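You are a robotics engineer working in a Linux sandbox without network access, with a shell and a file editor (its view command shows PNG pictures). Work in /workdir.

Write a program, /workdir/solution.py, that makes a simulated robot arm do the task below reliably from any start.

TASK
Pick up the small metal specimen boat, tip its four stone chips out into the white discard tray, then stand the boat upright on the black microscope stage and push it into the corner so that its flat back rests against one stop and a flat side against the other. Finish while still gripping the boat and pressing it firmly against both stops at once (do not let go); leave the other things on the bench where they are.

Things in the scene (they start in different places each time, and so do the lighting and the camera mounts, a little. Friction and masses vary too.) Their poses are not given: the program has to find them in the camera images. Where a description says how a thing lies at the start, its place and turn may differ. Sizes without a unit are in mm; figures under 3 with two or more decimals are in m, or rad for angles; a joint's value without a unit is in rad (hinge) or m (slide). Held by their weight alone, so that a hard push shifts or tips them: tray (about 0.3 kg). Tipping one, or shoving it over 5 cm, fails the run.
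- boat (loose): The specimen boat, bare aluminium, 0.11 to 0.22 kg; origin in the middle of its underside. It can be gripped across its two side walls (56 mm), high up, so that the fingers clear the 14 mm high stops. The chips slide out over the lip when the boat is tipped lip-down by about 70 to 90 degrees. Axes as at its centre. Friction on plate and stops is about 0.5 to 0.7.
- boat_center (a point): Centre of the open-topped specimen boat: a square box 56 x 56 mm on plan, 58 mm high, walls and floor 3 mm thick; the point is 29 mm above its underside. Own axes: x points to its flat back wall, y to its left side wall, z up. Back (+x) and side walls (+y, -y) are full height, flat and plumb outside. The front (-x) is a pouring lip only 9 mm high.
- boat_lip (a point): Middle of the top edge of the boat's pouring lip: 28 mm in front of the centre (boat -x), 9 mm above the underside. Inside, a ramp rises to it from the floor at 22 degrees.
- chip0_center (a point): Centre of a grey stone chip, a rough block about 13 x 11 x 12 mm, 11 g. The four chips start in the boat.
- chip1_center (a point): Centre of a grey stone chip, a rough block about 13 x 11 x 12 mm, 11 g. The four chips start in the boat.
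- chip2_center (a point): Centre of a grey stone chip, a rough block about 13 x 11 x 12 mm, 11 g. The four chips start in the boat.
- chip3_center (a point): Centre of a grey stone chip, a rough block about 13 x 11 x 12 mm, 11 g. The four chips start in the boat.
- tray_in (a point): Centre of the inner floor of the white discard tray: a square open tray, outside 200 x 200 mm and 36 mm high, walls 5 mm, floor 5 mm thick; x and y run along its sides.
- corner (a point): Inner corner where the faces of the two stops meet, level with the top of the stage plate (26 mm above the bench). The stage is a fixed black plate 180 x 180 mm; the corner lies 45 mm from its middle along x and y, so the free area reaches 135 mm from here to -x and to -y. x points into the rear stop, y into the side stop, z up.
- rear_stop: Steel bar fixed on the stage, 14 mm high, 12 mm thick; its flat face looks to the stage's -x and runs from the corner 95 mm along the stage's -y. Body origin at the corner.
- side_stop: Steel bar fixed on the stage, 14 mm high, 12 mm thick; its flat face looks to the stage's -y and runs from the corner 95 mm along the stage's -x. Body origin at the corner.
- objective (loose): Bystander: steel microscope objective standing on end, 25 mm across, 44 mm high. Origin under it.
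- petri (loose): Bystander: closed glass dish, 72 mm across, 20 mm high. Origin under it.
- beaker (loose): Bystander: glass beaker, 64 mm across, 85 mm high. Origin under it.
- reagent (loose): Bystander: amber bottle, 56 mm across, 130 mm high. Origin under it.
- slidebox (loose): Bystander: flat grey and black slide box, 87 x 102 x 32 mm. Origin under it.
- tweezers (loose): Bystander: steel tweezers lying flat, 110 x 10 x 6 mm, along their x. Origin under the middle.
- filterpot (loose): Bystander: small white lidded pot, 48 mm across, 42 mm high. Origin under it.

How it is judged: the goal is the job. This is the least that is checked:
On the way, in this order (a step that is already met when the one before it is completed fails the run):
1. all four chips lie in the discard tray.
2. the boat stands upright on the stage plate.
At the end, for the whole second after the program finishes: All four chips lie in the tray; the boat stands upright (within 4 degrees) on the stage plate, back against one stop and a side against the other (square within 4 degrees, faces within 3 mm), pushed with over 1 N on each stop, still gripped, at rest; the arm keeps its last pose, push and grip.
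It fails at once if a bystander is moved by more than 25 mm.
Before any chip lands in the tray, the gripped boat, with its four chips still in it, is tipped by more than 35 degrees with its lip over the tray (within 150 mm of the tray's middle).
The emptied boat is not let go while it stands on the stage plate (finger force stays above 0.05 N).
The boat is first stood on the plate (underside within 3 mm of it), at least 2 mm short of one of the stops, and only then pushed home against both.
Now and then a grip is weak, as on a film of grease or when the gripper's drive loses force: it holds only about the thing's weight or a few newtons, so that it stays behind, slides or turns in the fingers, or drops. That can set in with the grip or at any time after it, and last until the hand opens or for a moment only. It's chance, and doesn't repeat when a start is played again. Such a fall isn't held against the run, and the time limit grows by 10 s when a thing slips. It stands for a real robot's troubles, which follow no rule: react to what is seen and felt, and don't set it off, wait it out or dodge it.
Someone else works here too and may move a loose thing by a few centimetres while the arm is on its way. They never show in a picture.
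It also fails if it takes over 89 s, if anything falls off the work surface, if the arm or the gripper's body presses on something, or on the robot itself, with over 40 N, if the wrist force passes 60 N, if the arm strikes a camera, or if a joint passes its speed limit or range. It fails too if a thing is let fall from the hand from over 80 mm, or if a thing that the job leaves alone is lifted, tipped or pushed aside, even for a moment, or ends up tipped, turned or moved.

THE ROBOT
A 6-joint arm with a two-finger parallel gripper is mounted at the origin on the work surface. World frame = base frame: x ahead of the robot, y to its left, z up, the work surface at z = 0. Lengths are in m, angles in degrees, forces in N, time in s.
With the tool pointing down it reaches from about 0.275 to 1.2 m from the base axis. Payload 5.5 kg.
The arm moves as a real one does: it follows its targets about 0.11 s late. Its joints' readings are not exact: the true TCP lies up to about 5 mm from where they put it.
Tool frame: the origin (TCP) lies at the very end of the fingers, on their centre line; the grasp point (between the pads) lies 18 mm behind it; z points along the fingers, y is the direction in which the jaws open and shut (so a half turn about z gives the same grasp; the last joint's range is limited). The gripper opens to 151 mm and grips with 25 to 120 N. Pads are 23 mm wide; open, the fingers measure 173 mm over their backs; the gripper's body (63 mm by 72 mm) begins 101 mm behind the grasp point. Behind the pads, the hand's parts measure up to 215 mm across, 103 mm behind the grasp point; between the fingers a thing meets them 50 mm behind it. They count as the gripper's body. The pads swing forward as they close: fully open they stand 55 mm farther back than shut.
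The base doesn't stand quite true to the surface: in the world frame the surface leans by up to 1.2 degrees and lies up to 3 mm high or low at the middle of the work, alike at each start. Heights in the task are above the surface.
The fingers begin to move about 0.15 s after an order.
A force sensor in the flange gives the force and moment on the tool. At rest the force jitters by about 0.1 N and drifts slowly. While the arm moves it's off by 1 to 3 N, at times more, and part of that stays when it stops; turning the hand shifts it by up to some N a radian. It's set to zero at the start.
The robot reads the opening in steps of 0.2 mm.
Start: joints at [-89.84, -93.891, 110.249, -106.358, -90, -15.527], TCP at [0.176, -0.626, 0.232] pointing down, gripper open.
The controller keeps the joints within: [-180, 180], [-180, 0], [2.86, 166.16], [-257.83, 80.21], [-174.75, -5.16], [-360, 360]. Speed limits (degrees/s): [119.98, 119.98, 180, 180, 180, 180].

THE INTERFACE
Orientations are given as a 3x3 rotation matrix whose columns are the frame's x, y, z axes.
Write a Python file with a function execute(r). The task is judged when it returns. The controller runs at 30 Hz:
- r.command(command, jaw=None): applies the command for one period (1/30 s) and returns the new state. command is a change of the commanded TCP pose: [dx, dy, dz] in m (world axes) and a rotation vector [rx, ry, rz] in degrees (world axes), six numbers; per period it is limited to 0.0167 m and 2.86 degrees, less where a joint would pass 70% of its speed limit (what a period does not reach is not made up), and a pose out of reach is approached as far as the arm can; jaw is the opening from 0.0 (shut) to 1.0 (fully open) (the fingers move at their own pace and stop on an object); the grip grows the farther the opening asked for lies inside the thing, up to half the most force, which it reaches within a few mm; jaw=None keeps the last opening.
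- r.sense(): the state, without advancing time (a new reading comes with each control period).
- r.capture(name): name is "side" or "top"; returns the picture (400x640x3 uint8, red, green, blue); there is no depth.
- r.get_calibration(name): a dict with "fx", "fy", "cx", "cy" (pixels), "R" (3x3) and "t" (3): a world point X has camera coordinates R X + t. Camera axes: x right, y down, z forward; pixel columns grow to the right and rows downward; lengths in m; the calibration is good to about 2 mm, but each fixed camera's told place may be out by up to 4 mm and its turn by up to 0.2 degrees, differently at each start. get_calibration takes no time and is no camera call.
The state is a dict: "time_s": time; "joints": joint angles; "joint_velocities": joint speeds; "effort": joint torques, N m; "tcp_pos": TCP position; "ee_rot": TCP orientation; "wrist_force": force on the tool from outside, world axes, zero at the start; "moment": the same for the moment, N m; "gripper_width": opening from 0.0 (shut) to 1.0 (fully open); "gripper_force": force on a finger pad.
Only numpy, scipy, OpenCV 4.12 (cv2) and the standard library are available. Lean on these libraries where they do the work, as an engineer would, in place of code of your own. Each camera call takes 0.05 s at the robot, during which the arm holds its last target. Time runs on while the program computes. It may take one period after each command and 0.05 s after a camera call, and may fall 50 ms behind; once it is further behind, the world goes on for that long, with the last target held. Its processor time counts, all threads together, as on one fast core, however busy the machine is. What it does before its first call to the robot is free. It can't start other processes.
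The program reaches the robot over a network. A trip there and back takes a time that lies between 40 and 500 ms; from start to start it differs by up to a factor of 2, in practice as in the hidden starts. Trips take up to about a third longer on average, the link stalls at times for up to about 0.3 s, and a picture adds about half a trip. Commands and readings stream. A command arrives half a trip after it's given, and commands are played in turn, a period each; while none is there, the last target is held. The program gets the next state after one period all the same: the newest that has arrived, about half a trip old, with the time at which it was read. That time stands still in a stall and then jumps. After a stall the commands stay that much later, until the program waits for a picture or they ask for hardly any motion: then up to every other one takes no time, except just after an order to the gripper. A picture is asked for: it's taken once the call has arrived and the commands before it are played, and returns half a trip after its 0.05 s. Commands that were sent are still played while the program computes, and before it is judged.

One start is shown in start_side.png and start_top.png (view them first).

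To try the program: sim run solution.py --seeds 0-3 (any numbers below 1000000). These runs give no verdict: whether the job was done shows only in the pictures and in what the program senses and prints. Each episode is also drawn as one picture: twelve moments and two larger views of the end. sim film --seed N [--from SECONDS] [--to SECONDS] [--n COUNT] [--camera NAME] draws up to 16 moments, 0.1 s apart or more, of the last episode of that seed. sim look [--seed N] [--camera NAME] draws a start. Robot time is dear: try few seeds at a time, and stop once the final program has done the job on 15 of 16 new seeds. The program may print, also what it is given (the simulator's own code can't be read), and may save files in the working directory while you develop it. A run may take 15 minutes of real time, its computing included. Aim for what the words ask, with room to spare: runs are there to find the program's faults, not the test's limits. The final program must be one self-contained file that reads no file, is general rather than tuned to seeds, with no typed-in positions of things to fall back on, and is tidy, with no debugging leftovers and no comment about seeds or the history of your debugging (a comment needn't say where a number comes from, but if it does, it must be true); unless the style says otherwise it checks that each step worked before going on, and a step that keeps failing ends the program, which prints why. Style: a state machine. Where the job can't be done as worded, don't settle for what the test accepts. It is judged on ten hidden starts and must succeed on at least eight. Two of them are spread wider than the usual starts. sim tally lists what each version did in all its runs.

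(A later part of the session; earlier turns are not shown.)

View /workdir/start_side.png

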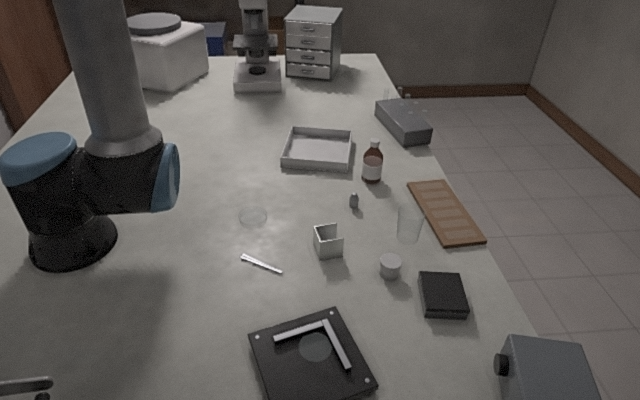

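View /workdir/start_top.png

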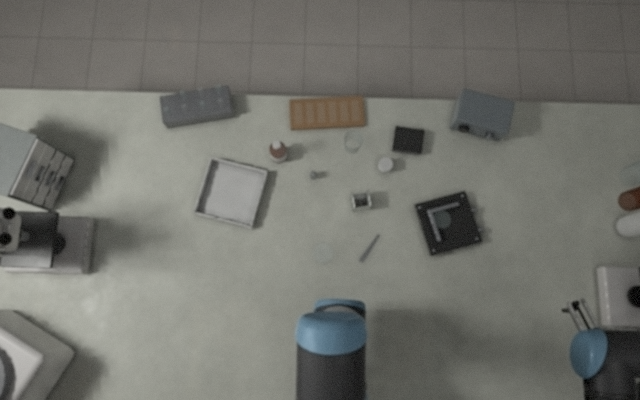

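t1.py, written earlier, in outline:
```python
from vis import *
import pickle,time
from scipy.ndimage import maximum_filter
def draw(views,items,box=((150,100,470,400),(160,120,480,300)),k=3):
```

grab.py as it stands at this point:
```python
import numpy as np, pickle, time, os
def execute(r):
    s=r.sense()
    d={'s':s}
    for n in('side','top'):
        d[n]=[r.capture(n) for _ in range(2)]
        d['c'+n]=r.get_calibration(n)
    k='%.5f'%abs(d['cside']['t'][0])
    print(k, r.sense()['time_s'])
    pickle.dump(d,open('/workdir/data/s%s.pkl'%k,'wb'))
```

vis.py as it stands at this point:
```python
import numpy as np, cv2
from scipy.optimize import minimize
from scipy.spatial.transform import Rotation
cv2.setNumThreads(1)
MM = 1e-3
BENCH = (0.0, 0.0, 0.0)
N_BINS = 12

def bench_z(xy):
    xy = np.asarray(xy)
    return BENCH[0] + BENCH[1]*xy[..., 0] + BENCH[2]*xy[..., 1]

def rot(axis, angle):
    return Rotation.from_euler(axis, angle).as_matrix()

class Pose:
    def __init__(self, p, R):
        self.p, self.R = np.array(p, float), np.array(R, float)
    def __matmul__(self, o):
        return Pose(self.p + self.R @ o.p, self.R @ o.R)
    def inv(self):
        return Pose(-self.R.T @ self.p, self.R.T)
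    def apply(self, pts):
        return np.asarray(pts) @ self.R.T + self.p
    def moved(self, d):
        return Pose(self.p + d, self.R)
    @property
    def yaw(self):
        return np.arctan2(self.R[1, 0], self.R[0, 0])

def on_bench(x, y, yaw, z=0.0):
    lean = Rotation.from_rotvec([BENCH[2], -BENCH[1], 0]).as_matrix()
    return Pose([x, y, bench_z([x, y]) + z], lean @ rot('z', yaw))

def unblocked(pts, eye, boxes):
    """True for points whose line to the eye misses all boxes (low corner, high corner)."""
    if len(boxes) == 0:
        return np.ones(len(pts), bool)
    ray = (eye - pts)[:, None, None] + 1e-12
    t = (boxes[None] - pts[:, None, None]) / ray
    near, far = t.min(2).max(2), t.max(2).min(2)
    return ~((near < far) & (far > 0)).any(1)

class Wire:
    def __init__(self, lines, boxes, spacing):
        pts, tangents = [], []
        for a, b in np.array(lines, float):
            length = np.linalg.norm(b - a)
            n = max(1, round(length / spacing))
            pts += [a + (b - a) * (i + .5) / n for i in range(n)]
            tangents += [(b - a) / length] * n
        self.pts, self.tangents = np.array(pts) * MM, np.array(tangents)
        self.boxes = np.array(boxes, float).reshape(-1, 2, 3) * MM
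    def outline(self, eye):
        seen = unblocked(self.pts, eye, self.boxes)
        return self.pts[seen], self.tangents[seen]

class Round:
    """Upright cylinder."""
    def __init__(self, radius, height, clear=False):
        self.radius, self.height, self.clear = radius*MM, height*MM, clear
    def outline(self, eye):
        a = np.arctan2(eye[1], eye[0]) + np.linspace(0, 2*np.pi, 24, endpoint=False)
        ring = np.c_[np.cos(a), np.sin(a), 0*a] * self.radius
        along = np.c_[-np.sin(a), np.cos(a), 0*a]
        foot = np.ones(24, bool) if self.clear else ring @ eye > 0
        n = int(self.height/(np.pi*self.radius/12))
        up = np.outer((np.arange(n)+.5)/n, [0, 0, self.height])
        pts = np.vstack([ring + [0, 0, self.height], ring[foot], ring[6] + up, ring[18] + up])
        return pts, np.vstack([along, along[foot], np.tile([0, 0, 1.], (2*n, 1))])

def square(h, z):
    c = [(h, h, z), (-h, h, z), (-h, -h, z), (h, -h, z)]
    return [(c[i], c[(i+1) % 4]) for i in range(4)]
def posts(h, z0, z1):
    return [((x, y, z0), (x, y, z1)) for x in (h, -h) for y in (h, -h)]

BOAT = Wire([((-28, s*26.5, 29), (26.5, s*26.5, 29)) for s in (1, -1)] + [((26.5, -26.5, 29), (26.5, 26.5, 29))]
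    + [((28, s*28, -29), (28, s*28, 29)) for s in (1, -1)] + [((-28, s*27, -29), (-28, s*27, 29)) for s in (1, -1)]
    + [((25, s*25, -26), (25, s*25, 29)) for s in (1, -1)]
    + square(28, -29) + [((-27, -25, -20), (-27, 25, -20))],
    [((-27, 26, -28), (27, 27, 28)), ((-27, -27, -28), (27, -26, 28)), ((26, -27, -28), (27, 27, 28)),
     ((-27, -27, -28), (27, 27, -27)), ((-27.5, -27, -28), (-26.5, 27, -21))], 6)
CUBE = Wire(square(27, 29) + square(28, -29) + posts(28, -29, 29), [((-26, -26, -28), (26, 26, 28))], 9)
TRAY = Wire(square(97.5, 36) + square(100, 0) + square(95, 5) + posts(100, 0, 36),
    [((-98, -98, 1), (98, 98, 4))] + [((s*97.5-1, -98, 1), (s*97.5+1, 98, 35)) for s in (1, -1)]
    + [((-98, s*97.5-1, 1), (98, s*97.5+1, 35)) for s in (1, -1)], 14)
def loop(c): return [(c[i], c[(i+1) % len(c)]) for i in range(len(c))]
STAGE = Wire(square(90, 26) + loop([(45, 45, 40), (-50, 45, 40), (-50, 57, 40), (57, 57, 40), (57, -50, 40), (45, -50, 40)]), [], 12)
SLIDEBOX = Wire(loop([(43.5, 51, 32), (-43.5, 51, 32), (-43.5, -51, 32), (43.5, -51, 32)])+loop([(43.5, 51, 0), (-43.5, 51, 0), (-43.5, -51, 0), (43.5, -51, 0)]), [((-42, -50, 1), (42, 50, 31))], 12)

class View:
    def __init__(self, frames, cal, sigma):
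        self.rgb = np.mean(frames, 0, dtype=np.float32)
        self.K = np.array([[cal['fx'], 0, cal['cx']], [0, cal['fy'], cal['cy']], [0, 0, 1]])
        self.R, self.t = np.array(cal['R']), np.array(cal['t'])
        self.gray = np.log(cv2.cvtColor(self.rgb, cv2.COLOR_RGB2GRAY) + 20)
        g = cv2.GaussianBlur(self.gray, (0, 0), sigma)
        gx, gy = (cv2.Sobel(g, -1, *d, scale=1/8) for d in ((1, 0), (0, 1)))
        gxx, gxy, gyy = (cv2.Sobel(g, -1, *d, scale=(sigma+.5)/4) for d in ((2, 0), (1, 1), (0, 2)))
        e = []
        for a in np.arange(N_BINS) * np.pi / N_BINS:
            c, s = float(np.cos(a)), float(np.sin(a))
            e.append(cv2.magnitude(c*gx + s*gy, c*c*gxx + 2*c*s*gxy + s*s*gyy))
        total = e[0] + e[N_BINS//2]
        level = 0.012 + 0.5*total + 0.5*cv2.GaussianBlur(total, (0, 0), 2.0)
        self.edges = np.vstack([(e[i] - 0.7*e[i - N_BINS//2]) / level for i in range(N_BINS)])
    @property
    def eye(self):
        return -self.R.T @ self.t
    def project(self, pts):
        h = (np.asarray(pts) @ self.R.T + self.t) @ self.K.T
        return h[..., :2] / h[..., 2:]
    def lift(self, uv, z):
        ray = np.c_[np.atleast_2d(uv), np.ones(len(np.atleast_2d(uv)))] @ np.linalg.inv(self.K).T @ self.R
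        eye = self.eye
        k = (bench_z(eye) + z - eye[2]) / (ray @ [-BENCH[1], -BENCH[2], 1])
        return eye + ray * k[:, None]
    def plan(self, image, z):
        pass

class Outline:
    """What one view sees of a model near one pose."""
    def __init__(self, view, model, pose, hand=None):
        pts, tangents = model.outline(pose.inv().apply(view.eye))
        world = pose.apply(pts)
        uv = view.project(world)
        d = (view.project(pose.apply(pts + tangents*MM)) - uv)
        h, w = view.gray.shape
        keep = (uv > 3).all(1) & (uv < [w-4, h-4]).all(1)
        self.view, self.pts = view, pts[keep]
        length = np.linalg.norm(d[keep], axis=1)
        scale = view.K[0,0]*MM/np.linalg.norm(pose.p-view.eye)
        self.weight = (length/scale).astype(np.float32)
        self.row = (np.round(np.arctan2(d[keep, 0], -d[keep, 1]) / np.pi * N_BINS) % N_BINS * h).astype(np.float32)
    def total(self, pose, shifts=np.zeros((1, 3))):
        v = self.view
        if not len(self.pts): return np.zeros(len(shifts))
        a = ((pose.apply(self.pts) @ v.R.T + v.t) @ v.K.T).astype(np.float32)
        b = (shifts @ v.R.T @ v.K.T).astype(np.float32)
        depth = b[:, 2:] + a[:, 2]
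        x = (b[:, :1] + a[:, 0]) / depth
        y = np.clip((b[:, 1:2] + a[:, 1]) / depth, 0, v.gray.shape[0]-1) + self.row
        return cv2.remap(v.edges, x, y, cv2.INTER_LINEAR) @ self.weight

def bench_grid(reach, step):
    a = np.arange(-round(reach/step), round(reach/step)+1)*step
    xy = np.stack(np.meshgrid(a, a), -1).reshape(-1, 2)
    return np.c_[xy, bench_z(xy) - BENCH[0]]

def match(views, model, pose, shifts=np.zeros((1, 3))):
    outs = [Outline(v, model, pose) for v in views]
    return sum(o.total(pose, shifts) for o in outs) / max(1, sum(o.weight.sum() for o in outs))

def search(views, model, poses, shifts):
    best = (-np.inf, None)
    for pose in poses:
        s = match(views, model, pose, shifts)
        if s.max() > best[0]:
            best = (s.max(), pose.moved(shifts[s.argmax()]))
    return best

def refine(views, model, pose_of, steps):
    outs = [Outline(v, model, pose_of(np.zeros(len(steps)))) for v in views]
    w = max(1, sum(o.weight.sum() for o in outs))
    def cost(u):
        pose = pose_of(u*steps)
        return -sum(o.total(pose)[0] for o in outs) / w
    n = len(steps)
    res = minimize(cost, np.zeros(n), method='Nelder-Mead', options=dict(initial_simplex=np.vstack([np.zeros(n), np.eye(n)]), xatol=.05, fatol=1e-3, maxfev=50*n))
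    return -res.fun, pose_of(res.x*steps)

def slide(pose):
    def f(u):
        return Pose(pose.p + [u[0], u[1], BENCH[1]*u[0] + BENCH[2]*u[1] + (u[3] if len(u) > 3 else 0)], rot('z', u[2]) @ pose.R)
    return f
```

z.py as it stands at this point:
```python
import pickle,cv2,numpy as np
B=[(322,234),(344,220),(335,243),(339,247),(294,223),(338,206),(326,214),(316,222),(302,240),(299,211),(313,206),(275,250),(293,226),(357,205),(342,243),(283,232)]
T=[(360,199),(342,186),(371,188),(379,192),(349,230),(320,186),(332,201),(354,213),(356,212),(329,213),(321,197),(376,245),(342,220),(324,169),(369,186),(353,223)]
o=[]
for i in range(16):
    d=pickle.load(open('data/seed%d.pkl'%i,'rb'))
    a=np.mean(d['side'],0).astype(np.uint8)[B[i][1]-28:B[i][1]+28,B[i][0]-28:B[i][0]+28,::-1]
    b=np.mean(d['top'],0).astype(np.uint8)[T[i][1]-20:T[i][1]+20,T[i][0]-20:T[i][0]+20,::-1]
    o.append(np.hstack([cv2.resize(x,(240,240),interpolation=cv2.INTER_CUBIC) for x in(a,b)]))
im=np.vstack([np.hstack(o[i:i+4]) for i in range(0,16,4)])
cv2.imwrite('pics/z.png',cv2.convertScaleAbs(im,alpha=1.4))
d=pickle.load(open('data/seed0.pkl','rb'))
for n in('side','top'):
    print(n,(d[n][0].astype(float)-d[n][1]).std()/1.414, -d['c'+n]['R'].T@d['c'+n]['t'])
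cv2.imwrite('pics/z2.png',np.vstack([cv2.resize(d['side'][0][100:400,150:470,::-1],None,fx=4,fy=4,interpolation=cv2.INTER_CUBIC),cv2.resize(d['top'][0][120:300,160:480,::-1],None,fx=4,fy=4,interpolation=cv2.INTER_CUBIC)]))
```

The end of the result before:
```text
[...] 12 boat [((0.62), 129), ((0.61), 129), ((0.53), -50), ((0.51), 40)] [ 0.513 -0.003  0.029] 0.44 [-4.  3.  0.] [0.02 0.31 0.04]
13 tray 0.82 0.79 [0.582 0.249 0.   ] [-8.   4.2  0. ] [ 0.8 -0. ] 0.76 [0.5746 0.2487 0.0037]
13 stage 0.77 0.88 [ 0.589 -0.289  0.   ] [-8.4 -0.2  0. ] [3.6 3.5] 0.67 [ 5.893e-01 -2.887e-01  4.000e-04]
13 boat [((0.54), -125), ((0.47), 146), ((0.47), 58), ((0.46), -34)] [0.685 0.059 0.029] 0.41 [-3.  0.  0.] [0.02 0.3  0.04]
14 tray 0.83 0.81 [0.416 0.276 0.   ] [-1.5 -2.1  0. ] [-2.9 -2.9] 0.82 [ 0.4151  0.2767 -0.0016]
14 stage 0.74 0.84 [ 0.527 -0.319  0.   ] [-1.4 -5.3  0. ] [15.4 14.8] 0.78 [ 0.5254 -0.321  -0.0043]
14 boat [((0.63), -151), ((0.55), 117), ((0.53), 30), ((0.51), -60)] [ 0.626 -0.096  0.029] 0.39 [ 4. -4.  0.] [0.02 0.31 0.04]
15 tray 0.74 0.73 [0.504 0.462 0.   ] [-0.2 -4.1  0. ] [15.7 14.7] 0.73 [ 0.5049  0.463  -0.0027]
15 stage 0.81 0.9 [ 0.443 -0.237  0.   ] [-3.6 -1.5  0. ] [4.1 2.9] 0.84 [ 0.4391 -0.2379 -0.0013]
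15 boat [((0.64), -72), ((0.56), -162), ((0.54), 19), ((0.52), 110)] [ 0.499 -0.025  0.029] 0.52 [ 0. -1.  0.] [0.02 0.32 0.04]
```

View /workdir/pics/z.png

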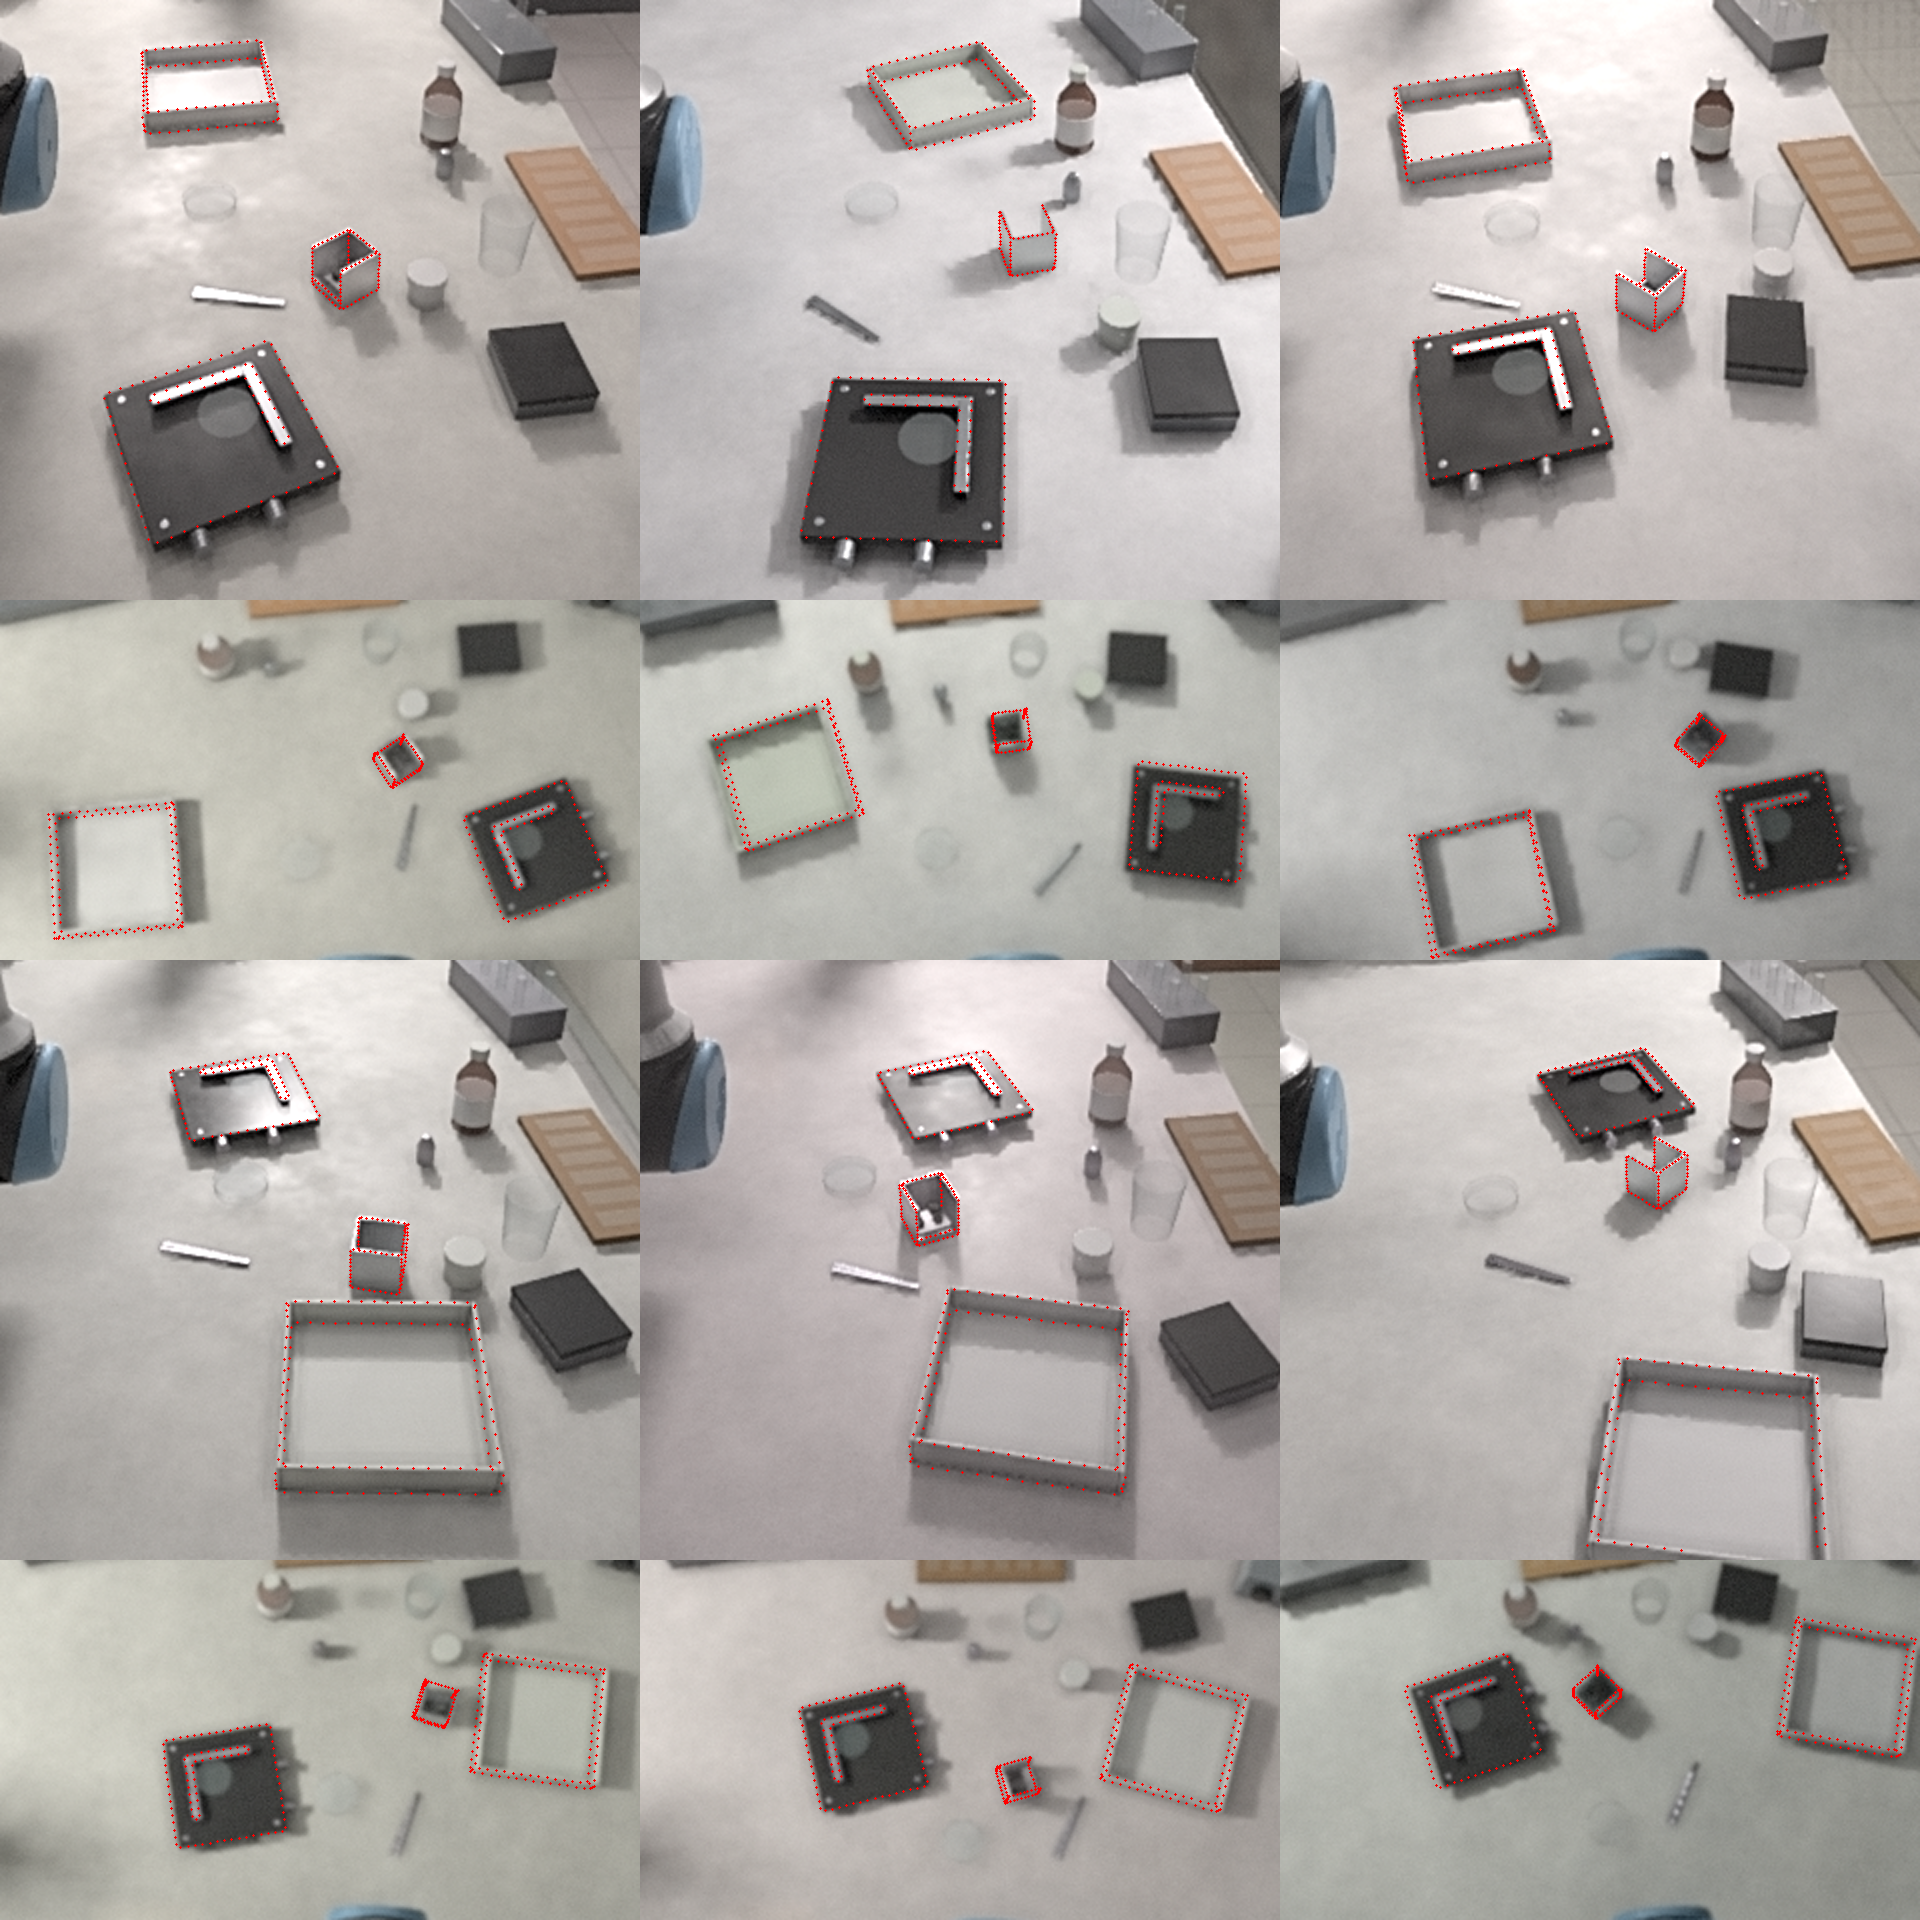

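```bash
cd /workdir; sim run grab.py --seeds 16-55 > grab.log; python3 - <<'E'
import re,os
t=open('grab.log').read()
for m in re.finditer(r'seed (\d+):.*?printed:\s+(\S+) (\S+)',t,re.S):
    os.rename('data/s%s.pkl'%m[2],'data/seed%s.pkl'%m[1])
E
ls data | wc -l
cat >> vis.py <<'E'

# (axis of the normal, its sign, position, low corner, high corner of the other two axes, shade)
def box_faces(lo, hi):
    return [(k, s, (hi if s > 0 else lo)[k], lo, hi) for k in range(3) for s in (1, -1)]
BOAT_SOLID = np.array([((-28, 25, -29), (28, 28, 29)), ((-28, -28, -29), (28, -25, 29)), ((25, -28, -29), (28, 28, 29)),
     ((-28, -28, -29), (28, 28, -26)), ((-28, -28, -29), (-25, 28, -20))]) * MM

def shading_error(view, pose, centre, blur):
    half = int(view.K[0, 0] * 0.052 / np.linalg.norm(centre - view.eye)) + 1
    n, fine = 2*half+1, 3
    u0, v0 = np.round(view.project(centre)).astype(int) - half
    patch = cv2.getRectSubPix(view.gray, (n, n), (float(u0+half), float(v0+half)))
    patch = np.exp(patch)
    a = (np.arange(n*fine) + .5)/fine - .5
    u, v = np.meshgrid(a + u0, a + v0)
    ray = (pose.R.T @ view.R.T @ np.linalg.inv(view.K) @ np.stack([u.ravel(), v.ravel(), np.ones(u.size)])).astype(np.float32)
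    eye = pose.inv().apply(view.eye).astype(np.float32)
    depth = np.full(u.size, np.inf, np.float32); label = np.zeros(u.size, int); faces = {}
    for lo, hi in BOAT_SOLID:
        for k in range(3):
            at = hi[k] if eye[k] > hi[k] else lo[k]
            t = np.float32(at - eye[k]) / ray[k]
            hit = t < depth
            for j in {0, 1, 2} - {k}:
                c = eye[j] + t*ray[j]
                hit &= (c > lo[j]) & (c < hi[j])
            depth[hit] = t[hit]
            label[hit] = faces.setdefault((k, at), len(faces)+1)
    cell = (np.arange(n*fine)//fine)
    pixel = (cell[:, None]*n + cell).ravel()
    m = len(faces)+1
    cover = np.bincount(pixel*m + label, minlength=n*n*m).reshape(n, n, m).astype(np.float32)/fine**2
    cover = cv2.GaussianBlur(cover, (0, 0), blur).reshape(-1, m)
    x, y = (g.ravel() for g in np.meshgrid(*[np.linspace(-1, 1, n, dtype=np.float32)]*2))
    knots = np.linspace(-1, 1, 7)
    tent = lambda c: np.maximum(0, 1 - np.abs(c[:, None]-knots)*3)
    ground = (tent(x)[:, :, None]*tent(y)[:, None]).reshape(n*n, -1)
    A = np.hstack([cover, cover[:, 1:]*x[:, None], cover[:, 1:]*y[:, None], cover[:, :1]*ground])
    b = patch.ravel()/patch.mean()
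    keep = x*x+y*y < 1
    A, b = A[keep], b[keep]
    ridge = np.r_[np.full(m, .02), np.full(A.shape[1]-m, .1)]
    res = b-1 - A @ np.linalg.solve(A.T@A + np.diag(ridge), A.T@(b-1))
    return np.log(np.mean(np.sqrt(res**2 + .02**2)))
E
cat > t2.py <<'E'
from t1 import *
import sys
ims=[];rows=[];out={}
for i in range(56):
    V=load(i);side,top=V
    big={}
    for m,name in((TRAY,'tray'),(STAGE,'stage')):
        best=max((search([top],m,[on_bench(.57,y,a) for a in np.radians(np.arange(-45,45,4))],bench_grid(.2,.006)) for y in(-.35,.35)),key=lambda b:b[0])
        s,p=refine([top],m,slide(best[1]),np.array([.003,.003,.02]))
        s2,p2=search([side],m,[p],bench_grid(.024,.002))
        s2,p2=refine([side],m,slide(p2),np.array([.003,.003,.02]))
        big[name]=(p,p2,s,s2)
    t0=time.time()
    best=max((search([side],CUBE,[on_bench(x,y,a,.029) for a in np.radians(np.arange(-45,45,7.5))],bench_grid(.1,.003)) for x in(.45,.65) for y in(-.1,.1)),key=lambda b:b[0])
    c=best[1]; t1=time.time()
    res=[]
    for k in range(4):
        s,p=search([side],BOAT,[on_bench(*c.p[:2],c.yaw+a+k*np.pi/2,.029) for a in np.radians([-8,-4,0,4,8])],bench_grid(.004,.001))
        s,p=refine([side],BOAT,slide(p),np.array([.001,.001,.03]))
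        st,pt=search([top],BOAT,[p],bench_grid(.016,.001))
        res.append([s,p,st,pt])
    ct=max(res,key=lambda r:r[2])[3].p; t2=time.time()
    for r in res:
        def f(u): return shading_error(side,slide(r[1])(u*[.001,.001,.03]),c.p,.5)
        def g(u): return shading_error(top,Pose(ct+[u[0]*.002,u[1]*.002,0],r[1].R),ct,1.1)
        r+=[f(np.zeros(3)),g(np.zeros(2))]
        r+=[minimize(f,np.zeros(3),method='Nelder-Mead',options=dict(initial_simplex=np.vstack([np.zeros(3),np.eye(3)]),maxfev=25)).fun]
        r+=[minimize(g,np.zeros(2),method='Nelder-Mead',options=dict(initial_simplex=np.vstack([np.zeros(2),np.eye(2)]),maxfev=15)).fun]
    res.sort(key=lambda r:r[6]+r[7]); b=res[0]
    print(i,round(best[0],2),b[1].p[:2].round(3),round(np.degrees(b[1].yaw)),' | '.join('%4d e%3d %3d s%3d %3d r%3d %3d'%((np.degrees(r[1].yaw-b[1].yaw)+45)%360-45,*(100*np.array([b[0]-r[0],b[2]-r[2],r[4]-b[4],r[5]-b[5],r[6]-b[6],r[7]-b[7]]))) for r in res[1:]),np.round([t1-t0,t2-t1,time.time()-t2],2))
    big['boat']=(b[3],b[1],b[2],b[0]); out[i]=big
    u,v=side.project(c.p).astype(int)
    im=cv2.resize(np.clip(side.rgb*1.3,0,255).astype(np.uint8)[v-25:v+25,u-25:u+25,::-1],None,fx=4.4,fy=4.4,interpolation=cv2.INTER_CUBIC)
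    w=side.project(b[1].apply([[-.028,0,.029]]))[0]
    cv2.circle(im,tuple(((w-[u-25,v-25]+.5)*4.4).astype(int)),4,(0,0,255),-1);cv2.putText(im,str(i),(2,15),0,.6,(255,0,0),2)
    ims.append(im)
pickle.dump(out,open('data/fits.pkl','wb'))
cv2.imwrite('pics/z.png',np.vstack([np.hstack(ims[i:i+8]) for i in range(0,56,8)]))
E
OMP_NUM_THREADS=1 python3 t2.py
```

View /workdir/pics/z.png

```text
57
0 0.55 [ 0.587 -0.067] 32  270 e  8   6 s 34  39 r 34   4 |  183 e 10   6 s 35   9 r 32   6 |   92 e  9   3 s 34  15 r 29  11 [0.07 0.02 0.4 ]
1 0.55 [ 0.637 -0.014] -85  181 e  9   1 s  3  13 r  5  14 |  270 e  7   4 s  8   9 r  9  12 |   90 e 10   5 s 15  37 r 16  29 [0.07 0.02 0.26]
2 0.65 [0.752 0.193] 73   93 e  0   0 s 28  -6 r 18  -6 |  268 e  2   2 s 28  11 r 22   1 |  184 e -4   1 s 32   7 r 28  12 [0.07 0.02 0.23]
3 0.67 [ 0.604 -0.104] 164  270 e  3  -1 s 26   7 r 27   6 |   88 e -1   0 s 33   7 r 34   8 |  179 e -1   1 s 15  41 r 19  26 [0.07 0.02 0.27]
4 0.57 [ 0.499 -0.022] 110   90 e  5   1 s 25   0 r 27  -1 |  271 e  6  -3 s 26 -11 r 27  -1 |  182 e  6   0 s 29  23 r 32   6 [0.07 0.02 0.25]
5 0.51 [0.63  0.065] -51  272 e  3   7 s 16  15 r 19  16 |  181 e  4   6 s 10  20 r 13  22 |   90 e  5   8 s 14  36 r 15  30 [0.07 0.02 0.24]
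6 0.62 [0.592 0.029] 30  269 e  4   2 s 40  -4 r 42  -5 |   89 e  8  -1 s 36   1 r 37   0 |  180 e  8   5 s 41   6 r 36   2 [0.07 0.02 0.25]
7 0.53 [ 0.549 -0.021] -56  180 e  5   1 s 13  -2 r 13   1 |  272 e  6   5 s 21   1 r 17   0 |   92 e  6   1 s 15   0 r 15   4 [0.07 0.02 0.26]
8 0.52 [ 0.536 -0.062] 82   91 e  4   0 s 22  -4 r 25  -1 |  269 e  9  -1 s 20  -3 r 21   4 |  180 e 19  -2 s 27   2 r 29  -1 [0.07 0.02 0.28]
9 0.57 [0.728 0.171] 76   89 e  0   5 s 12   3 r 11   9 |  270 e  1   1 s 12   3 r 10   9 |  180 e -3   0 s 26   5 r 19   4 [0.07 0.02 0.22]
10 0.51 [0.575 0.057] -67  180 e 13  -1 s  7   1 r 10  -1 |  269 e 10   2 s  6   7 r  9   1 |   91 e  8   0 s  3   3 r  3   7 [0.07 0.02 0.24]
11 0.78 [ 0.448 -0.1  ] 1   90 e  7   2 s  8   0 r 16   2 |  180 e  3   5 s  3   3 r 14  10 |  270 e  1   5 s 25   3 r 31  -3 [0.07 0.02 0.27]
12 0.52 [ 0.513 -0.003] 129  181 e  8  -2 s 40  16 r 35  -3 |   91 e  9  -1 s 41   3 r 35   0 |  270 e 10  -2 s 44  10 r 45  -3 [0.07 0.02 0.25]
13 0.5 [0.752 0.225] 73   90 e  7   0 s 18  -1 r 17   0 |  269 e  7   0 s 20   4 r 17   1 |  181 e  4   1 s 27   7 r 20   8 [0.07 0.02 0.21]
14 0.56 [ 0.626 -0.096] -151  268 e  8   0 s 15   3 r 21   2 |  181 e 10  -6 s 17  -1 r 24   2 |   91 e 12  -2 s 16  23 r 22   7 [0.07 0.02 0.27]
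15 0.63 [0.745 0.19 ] 77   91 e  4  -2 s 24  -1 r 20  -2 |  266 e  5  -2 s 17  11 r 19   6 |  181 e  3   0 s 31   4 r 29   3 [0.07 0.02 0.22]
16 0.54 [ 0.671 -0.105] -139  179 e  8  -2 s 14   5 r 15   7 |  268 e  7   0 s 22   1 r 25   2 |   89 e  8  -4 s 20   3 r 19   8 [0.06 0.02 0.27]
17 0.65 [0.564 0.005] 3   91 e  7   2 s 23   3 r 22   0 |  180 e  1   8 s 18  12 r 17   7 |  271 e  0   7 s 36   9 r 33  -1 [0.07 0.02 0.24]
18 0.59 [0.553 0.091] 71  179 e  5   2 s 13   2 r 20   0 |  269 e  4   1 s  6  15 r 13   7 |   89 e  4   3 s 14   4 r 26   2 [0.07 0.02 0.24]
19 0.66 [0.569 0.024] -173  269 e 13  -6 s 10   1 r 27   3 |  179 e  6  -1 s 13  33 r 28   3 |   89 e  6  -3 s 21   0 r 33   1 [0.06 0.02 0.23]
20 0.66 [0.743 0.195] 73  177 e  3   0 s 36   0 r 16   0 |   92 e  5   0 s 24   0 r 20  -2 |  269 e  3  -2 s 21   7 r 19   8 [0.06 0.02 0.2 ]
21 0.57 [ 0.47  -0.071] -74  180 e 13  -1 s  2 -12 r 18  -2 |  271 e 11   1 s  4  -2 r 23   0 |   93 e 13  -1 s 14  -8 r 27   4 [0.07 0.02 0.27]
22 0.6 [0.565 0.015] 125   94 e  4   3 s 24  -3 r 26  -1 |  182 e  7   1 s 33  39 r 33  -1 |  274 e  9   0 s 32 -12 r 36  -1 [0.07 0.02 0.25]
23 0.6 [0.74  0.209] 73   92 e  6   3 s 33  -8 r 32  -7 |  269 e  4   3 s 30   8 r 27   1 |  178 e  4   4 s 39   3 r 35   0 [0.07 0.02 0.22]
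24 0.51 [0.622 0.07 ] 39  269 e  9   0 s 29  -4 r 25  -2 |   91 e  8  -1 s 31  -3 r 32   3 |  179 e  7   2 s 34   2 r 34   2 [0.07 0.02 0.25]
25 0.6 [0.454 0.006] -92  268 e  3   4 s  5   7 r 13   0 |   86 e  4   0 s  7   4 r 18   1 |  178 e 10  -1 s 17   0 r 25   0 [0.07 0.02 0.25]
26 0.69 [0.724 0.179] 76   92 e  4   0 s 22   0 r 24  -2 |  267 e  4  -1 s 20   2 r 20   5 |  181 e  1   1 s 32  -2 r 31   0 [0.07 0.02 0.22]
27 0.64 [ 0.559 -0.123] 19  181 e  6   4 s 41  17 r 37   6 |  271 e  3   5 s 46  53 r 42   4 |   90 e  9   0 s 37  12 r 38   9 [0.07 0.02 0.27]
28 0.57 [ 0.681 -0.037] -156  268 e  7   2 s  6   7 r  9  12 |  177 e  7   0 s 18  29 r 19   4 |   89 e 10   2 s 18  34 r 21  10 [0.07 0.02 0.27]
29 0.59 [ 0.519 -0.083] 151  269 e 10  -1 s 28  -1 r 28   1 |  179 e 10   0 s 32  51 r 28   5 |   90 e  3   0 s 40  -3 r 38  -1 [0.07 0.02 0.28]
30 0.71 [ 0.641 -0.015] -12   91 e  8   5 s  7  -3 r 15   5 |  180 e  0  14 s  1  18 r  4  26 |  270 e  3   7 s 30 -12 r 35  -3 [0.07 0.02 0.27]
31 0.57 [0.565 0.006] 71   89 e  8   4 s 24   8 r 33   2 |  178 e  7   0 s 30   0 r 43  -3 |  269 e  6   4 s 20  21 r 31   9 [0.07 0.02 0.25]
32 0.59 [ 0.445 -0.059] -161  271 e 12  -3 s 15   0 r 27   4 |   92 e  8  -2 s 16  26 r 29   5 |  180 e  9  -4 s 22 -12 r 35   2 [0.07 0.02 0.26]
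33 0.61 [0.741 0.199] 73   94 e  0   3 s 15 -10 r 12  -5 |  177 e -4   4 s 22   0 r 16  -1 |  270 e  0   1 s 12  12 r 12   4 [0.07 0.02 0.21]
34 0.5 [ 0.455 -0.053] -102  180 e 11   2 s -3  -2 r  0   0 |  269 e  9  -1 s  8   0 r 11   0 |   90 e 10  -1 s 14   0 r 18   5 [0.07 0.02 0.25]
35 0.57 [ 0.61  -0.078] -119  178 e  9  -3 s -3  -2 r 13   0 |   87 e  9   0 s  0   7 r 17   3 |  268 e 10   3 s  5   3 r 21   6 [0.06 0.02 0.25]
36 0.56 [ 0.531 -0.077] -39   91 e  9   0 s 14  -1 r 20   0 |  267 e  9   0 s 21  -2 r 24   0 |  180 e  6   4 s 26   1 r 27   9 [0.07 0.02 0.27]
37 0.52 [0.582 0.108] 61   89 e  9   1 s 26   6 r 23   4 |  178 e  9   5 s 33   5 r 28   4 |  267 e  8   4 s 30  28 r 25  12 [0.06 0.02 0.22]
38 0.58 [0.504 0.052] -165  268 e  7   0 s  0   3 r  0   5 |   89 e  8  -1 s 18   3 r 20   3 |  177 e  6   2 s 24  26 r 24   9 [0.07 0.02 0.23]
39 0.59 [0.525 0.078] 92   88 e  5   4 s 23   4 r 26   2 |  178 e  8   0 s 32  -3 r 36  -1 |  268 e  5   1 s 24  14 r 27   8 [0.07 0.02 0.23]
40 0.6 [0.62  0.086] 52  179 e  7   5 s 46  13 r 43  12 |   88 e  8   5 s 39  10 r 39  16 |  268 e  9   7 s 48  35 r 45  11 [0.07 0.02 0.23]
41 0.44 [0.625 0.038] -127  179 e  8  -2 s  4  14 r  6   4 |  269 e  8  -3 s 16   1 r 13   3 |   88 e  9   0 s 18  18 r 20   9 [0.07 0.02 0.25]
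42 0.55 [ 0.597 -0.046] -165  270 e  8  -1 s  2   0 r  5  -1 |   90 e 10  -2 s 16  14 r 21   4 |  177 e  8   0 s 22  14 r 25   3 [0.07 0.02 0.27]
43 0.59 [ 0.549 -0.017] 45  178 e  4   3 s 27   8 r 28   1 |  270 e  6   2 s 28   1 r 28   3 |   88 e  6  -1 s 31   0 r 31   1 [0.07 0.02 0.25]
44 0.46 [0.568 0.094] -61  275 e  7   3 s 21   5 r 15   2 |  181 e  9   0 s 23   1 r 20   3 |   94 e  9   0 s 22   0 r 24   1 [0.07 0.02 0.25]
45 0.57 [0.464 0.082] 25  271 e  2   2 s 30 -10 r 27  -5 |   90 e  9   0 s 27  -6 r 26   0 |  181 e  4   6 s 35  -3 r 33   0 [0.07 0.02 0.24]
46 0.53 [ 0.558 -0.06 ] -38  267 e 10   3 s 19   0 r 31   0 |   86 e 10   1 s 17   0 r 27   4 |  180 e  8   6 s 30   4 r 38   6 [0.07 0.02 0.27]
47 0.53 [0.471 0.132] 64   88 e  6   0 s 37   0 r 36  -4 |  270 e  6   4 s 33  11 r 34   0 |  179 e  5   4 s 42   2 r 41  -3 [0.07 0.02 0.24]
48 0.55 [ 0.593 -0.098] 61   89 e  7   2 s 28   0 r 28   3 |  179 e  7   0 s 35   1 r 36   0 |  270 e  6   4 s 27  31 r 28  20 [0.07 0.02 0.28]
49 0.61 [0.456 0.092] -9   89 e 14   4 s 11   3 r 17   3 |  267 e  2   2 s 13  10 r 17   5 |  178 e  8   7 s 22  18 r 31  10 [0.07 0.02 0.24]
50 0.66 [0.55  0.117] 3   90 e 13   6 s 27  -9 r 34   1 |  271 e  4   1 s 31  -2 r 29   8 |  180 e  5   7 s 19  10 r 21  21 [0.07 0.02 0.24]
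51 0.52 [ 0.505 -0.031] 62  181 e -7   3 s 23   0 r 15   0 |   88 e  0   4 s 24   2 r 24   0 |  268 e  0   5 s 32  24 r 29   9 [0.07 0.02 0.27]
52 0.58 [ 0.586 -0.002] 157  179 e  3   1 s 32  43 r 28  10 |  268 e  7  -1 s 32  -2 r 32   6 |   88 e  1  -2 s 37   0 r 37   8 [0.07 0.02 0.26]
53 0.54 [ 0.482 -0.023] -113  267 e  5  -2 s  5  -4 r 15   3 |  176 e 10  -1 s  8  -4 r 19   0 |   86 e  6  -1 s  3  -4 r 17   2 [0.07 0.02 0.26]
54 0.52 [ 0.538 -0.045] 130   89 e  8   0 s 28   0 r 30   0 |  270 e  7  -2 s 31  -3 r 33   0 |  180 e  5   0 s 31  37 r 33   8 [0.07 0.02 0.26]
55 0.56 [0.593 0.045] -123  178 e 17   0 s  7   8 r  9  -2 |   86 e 13  -3 s 17   2 r 14   0 |  267 e 10   2 s 19   3 r 21   4 [0.07 0.02 0.25]
```

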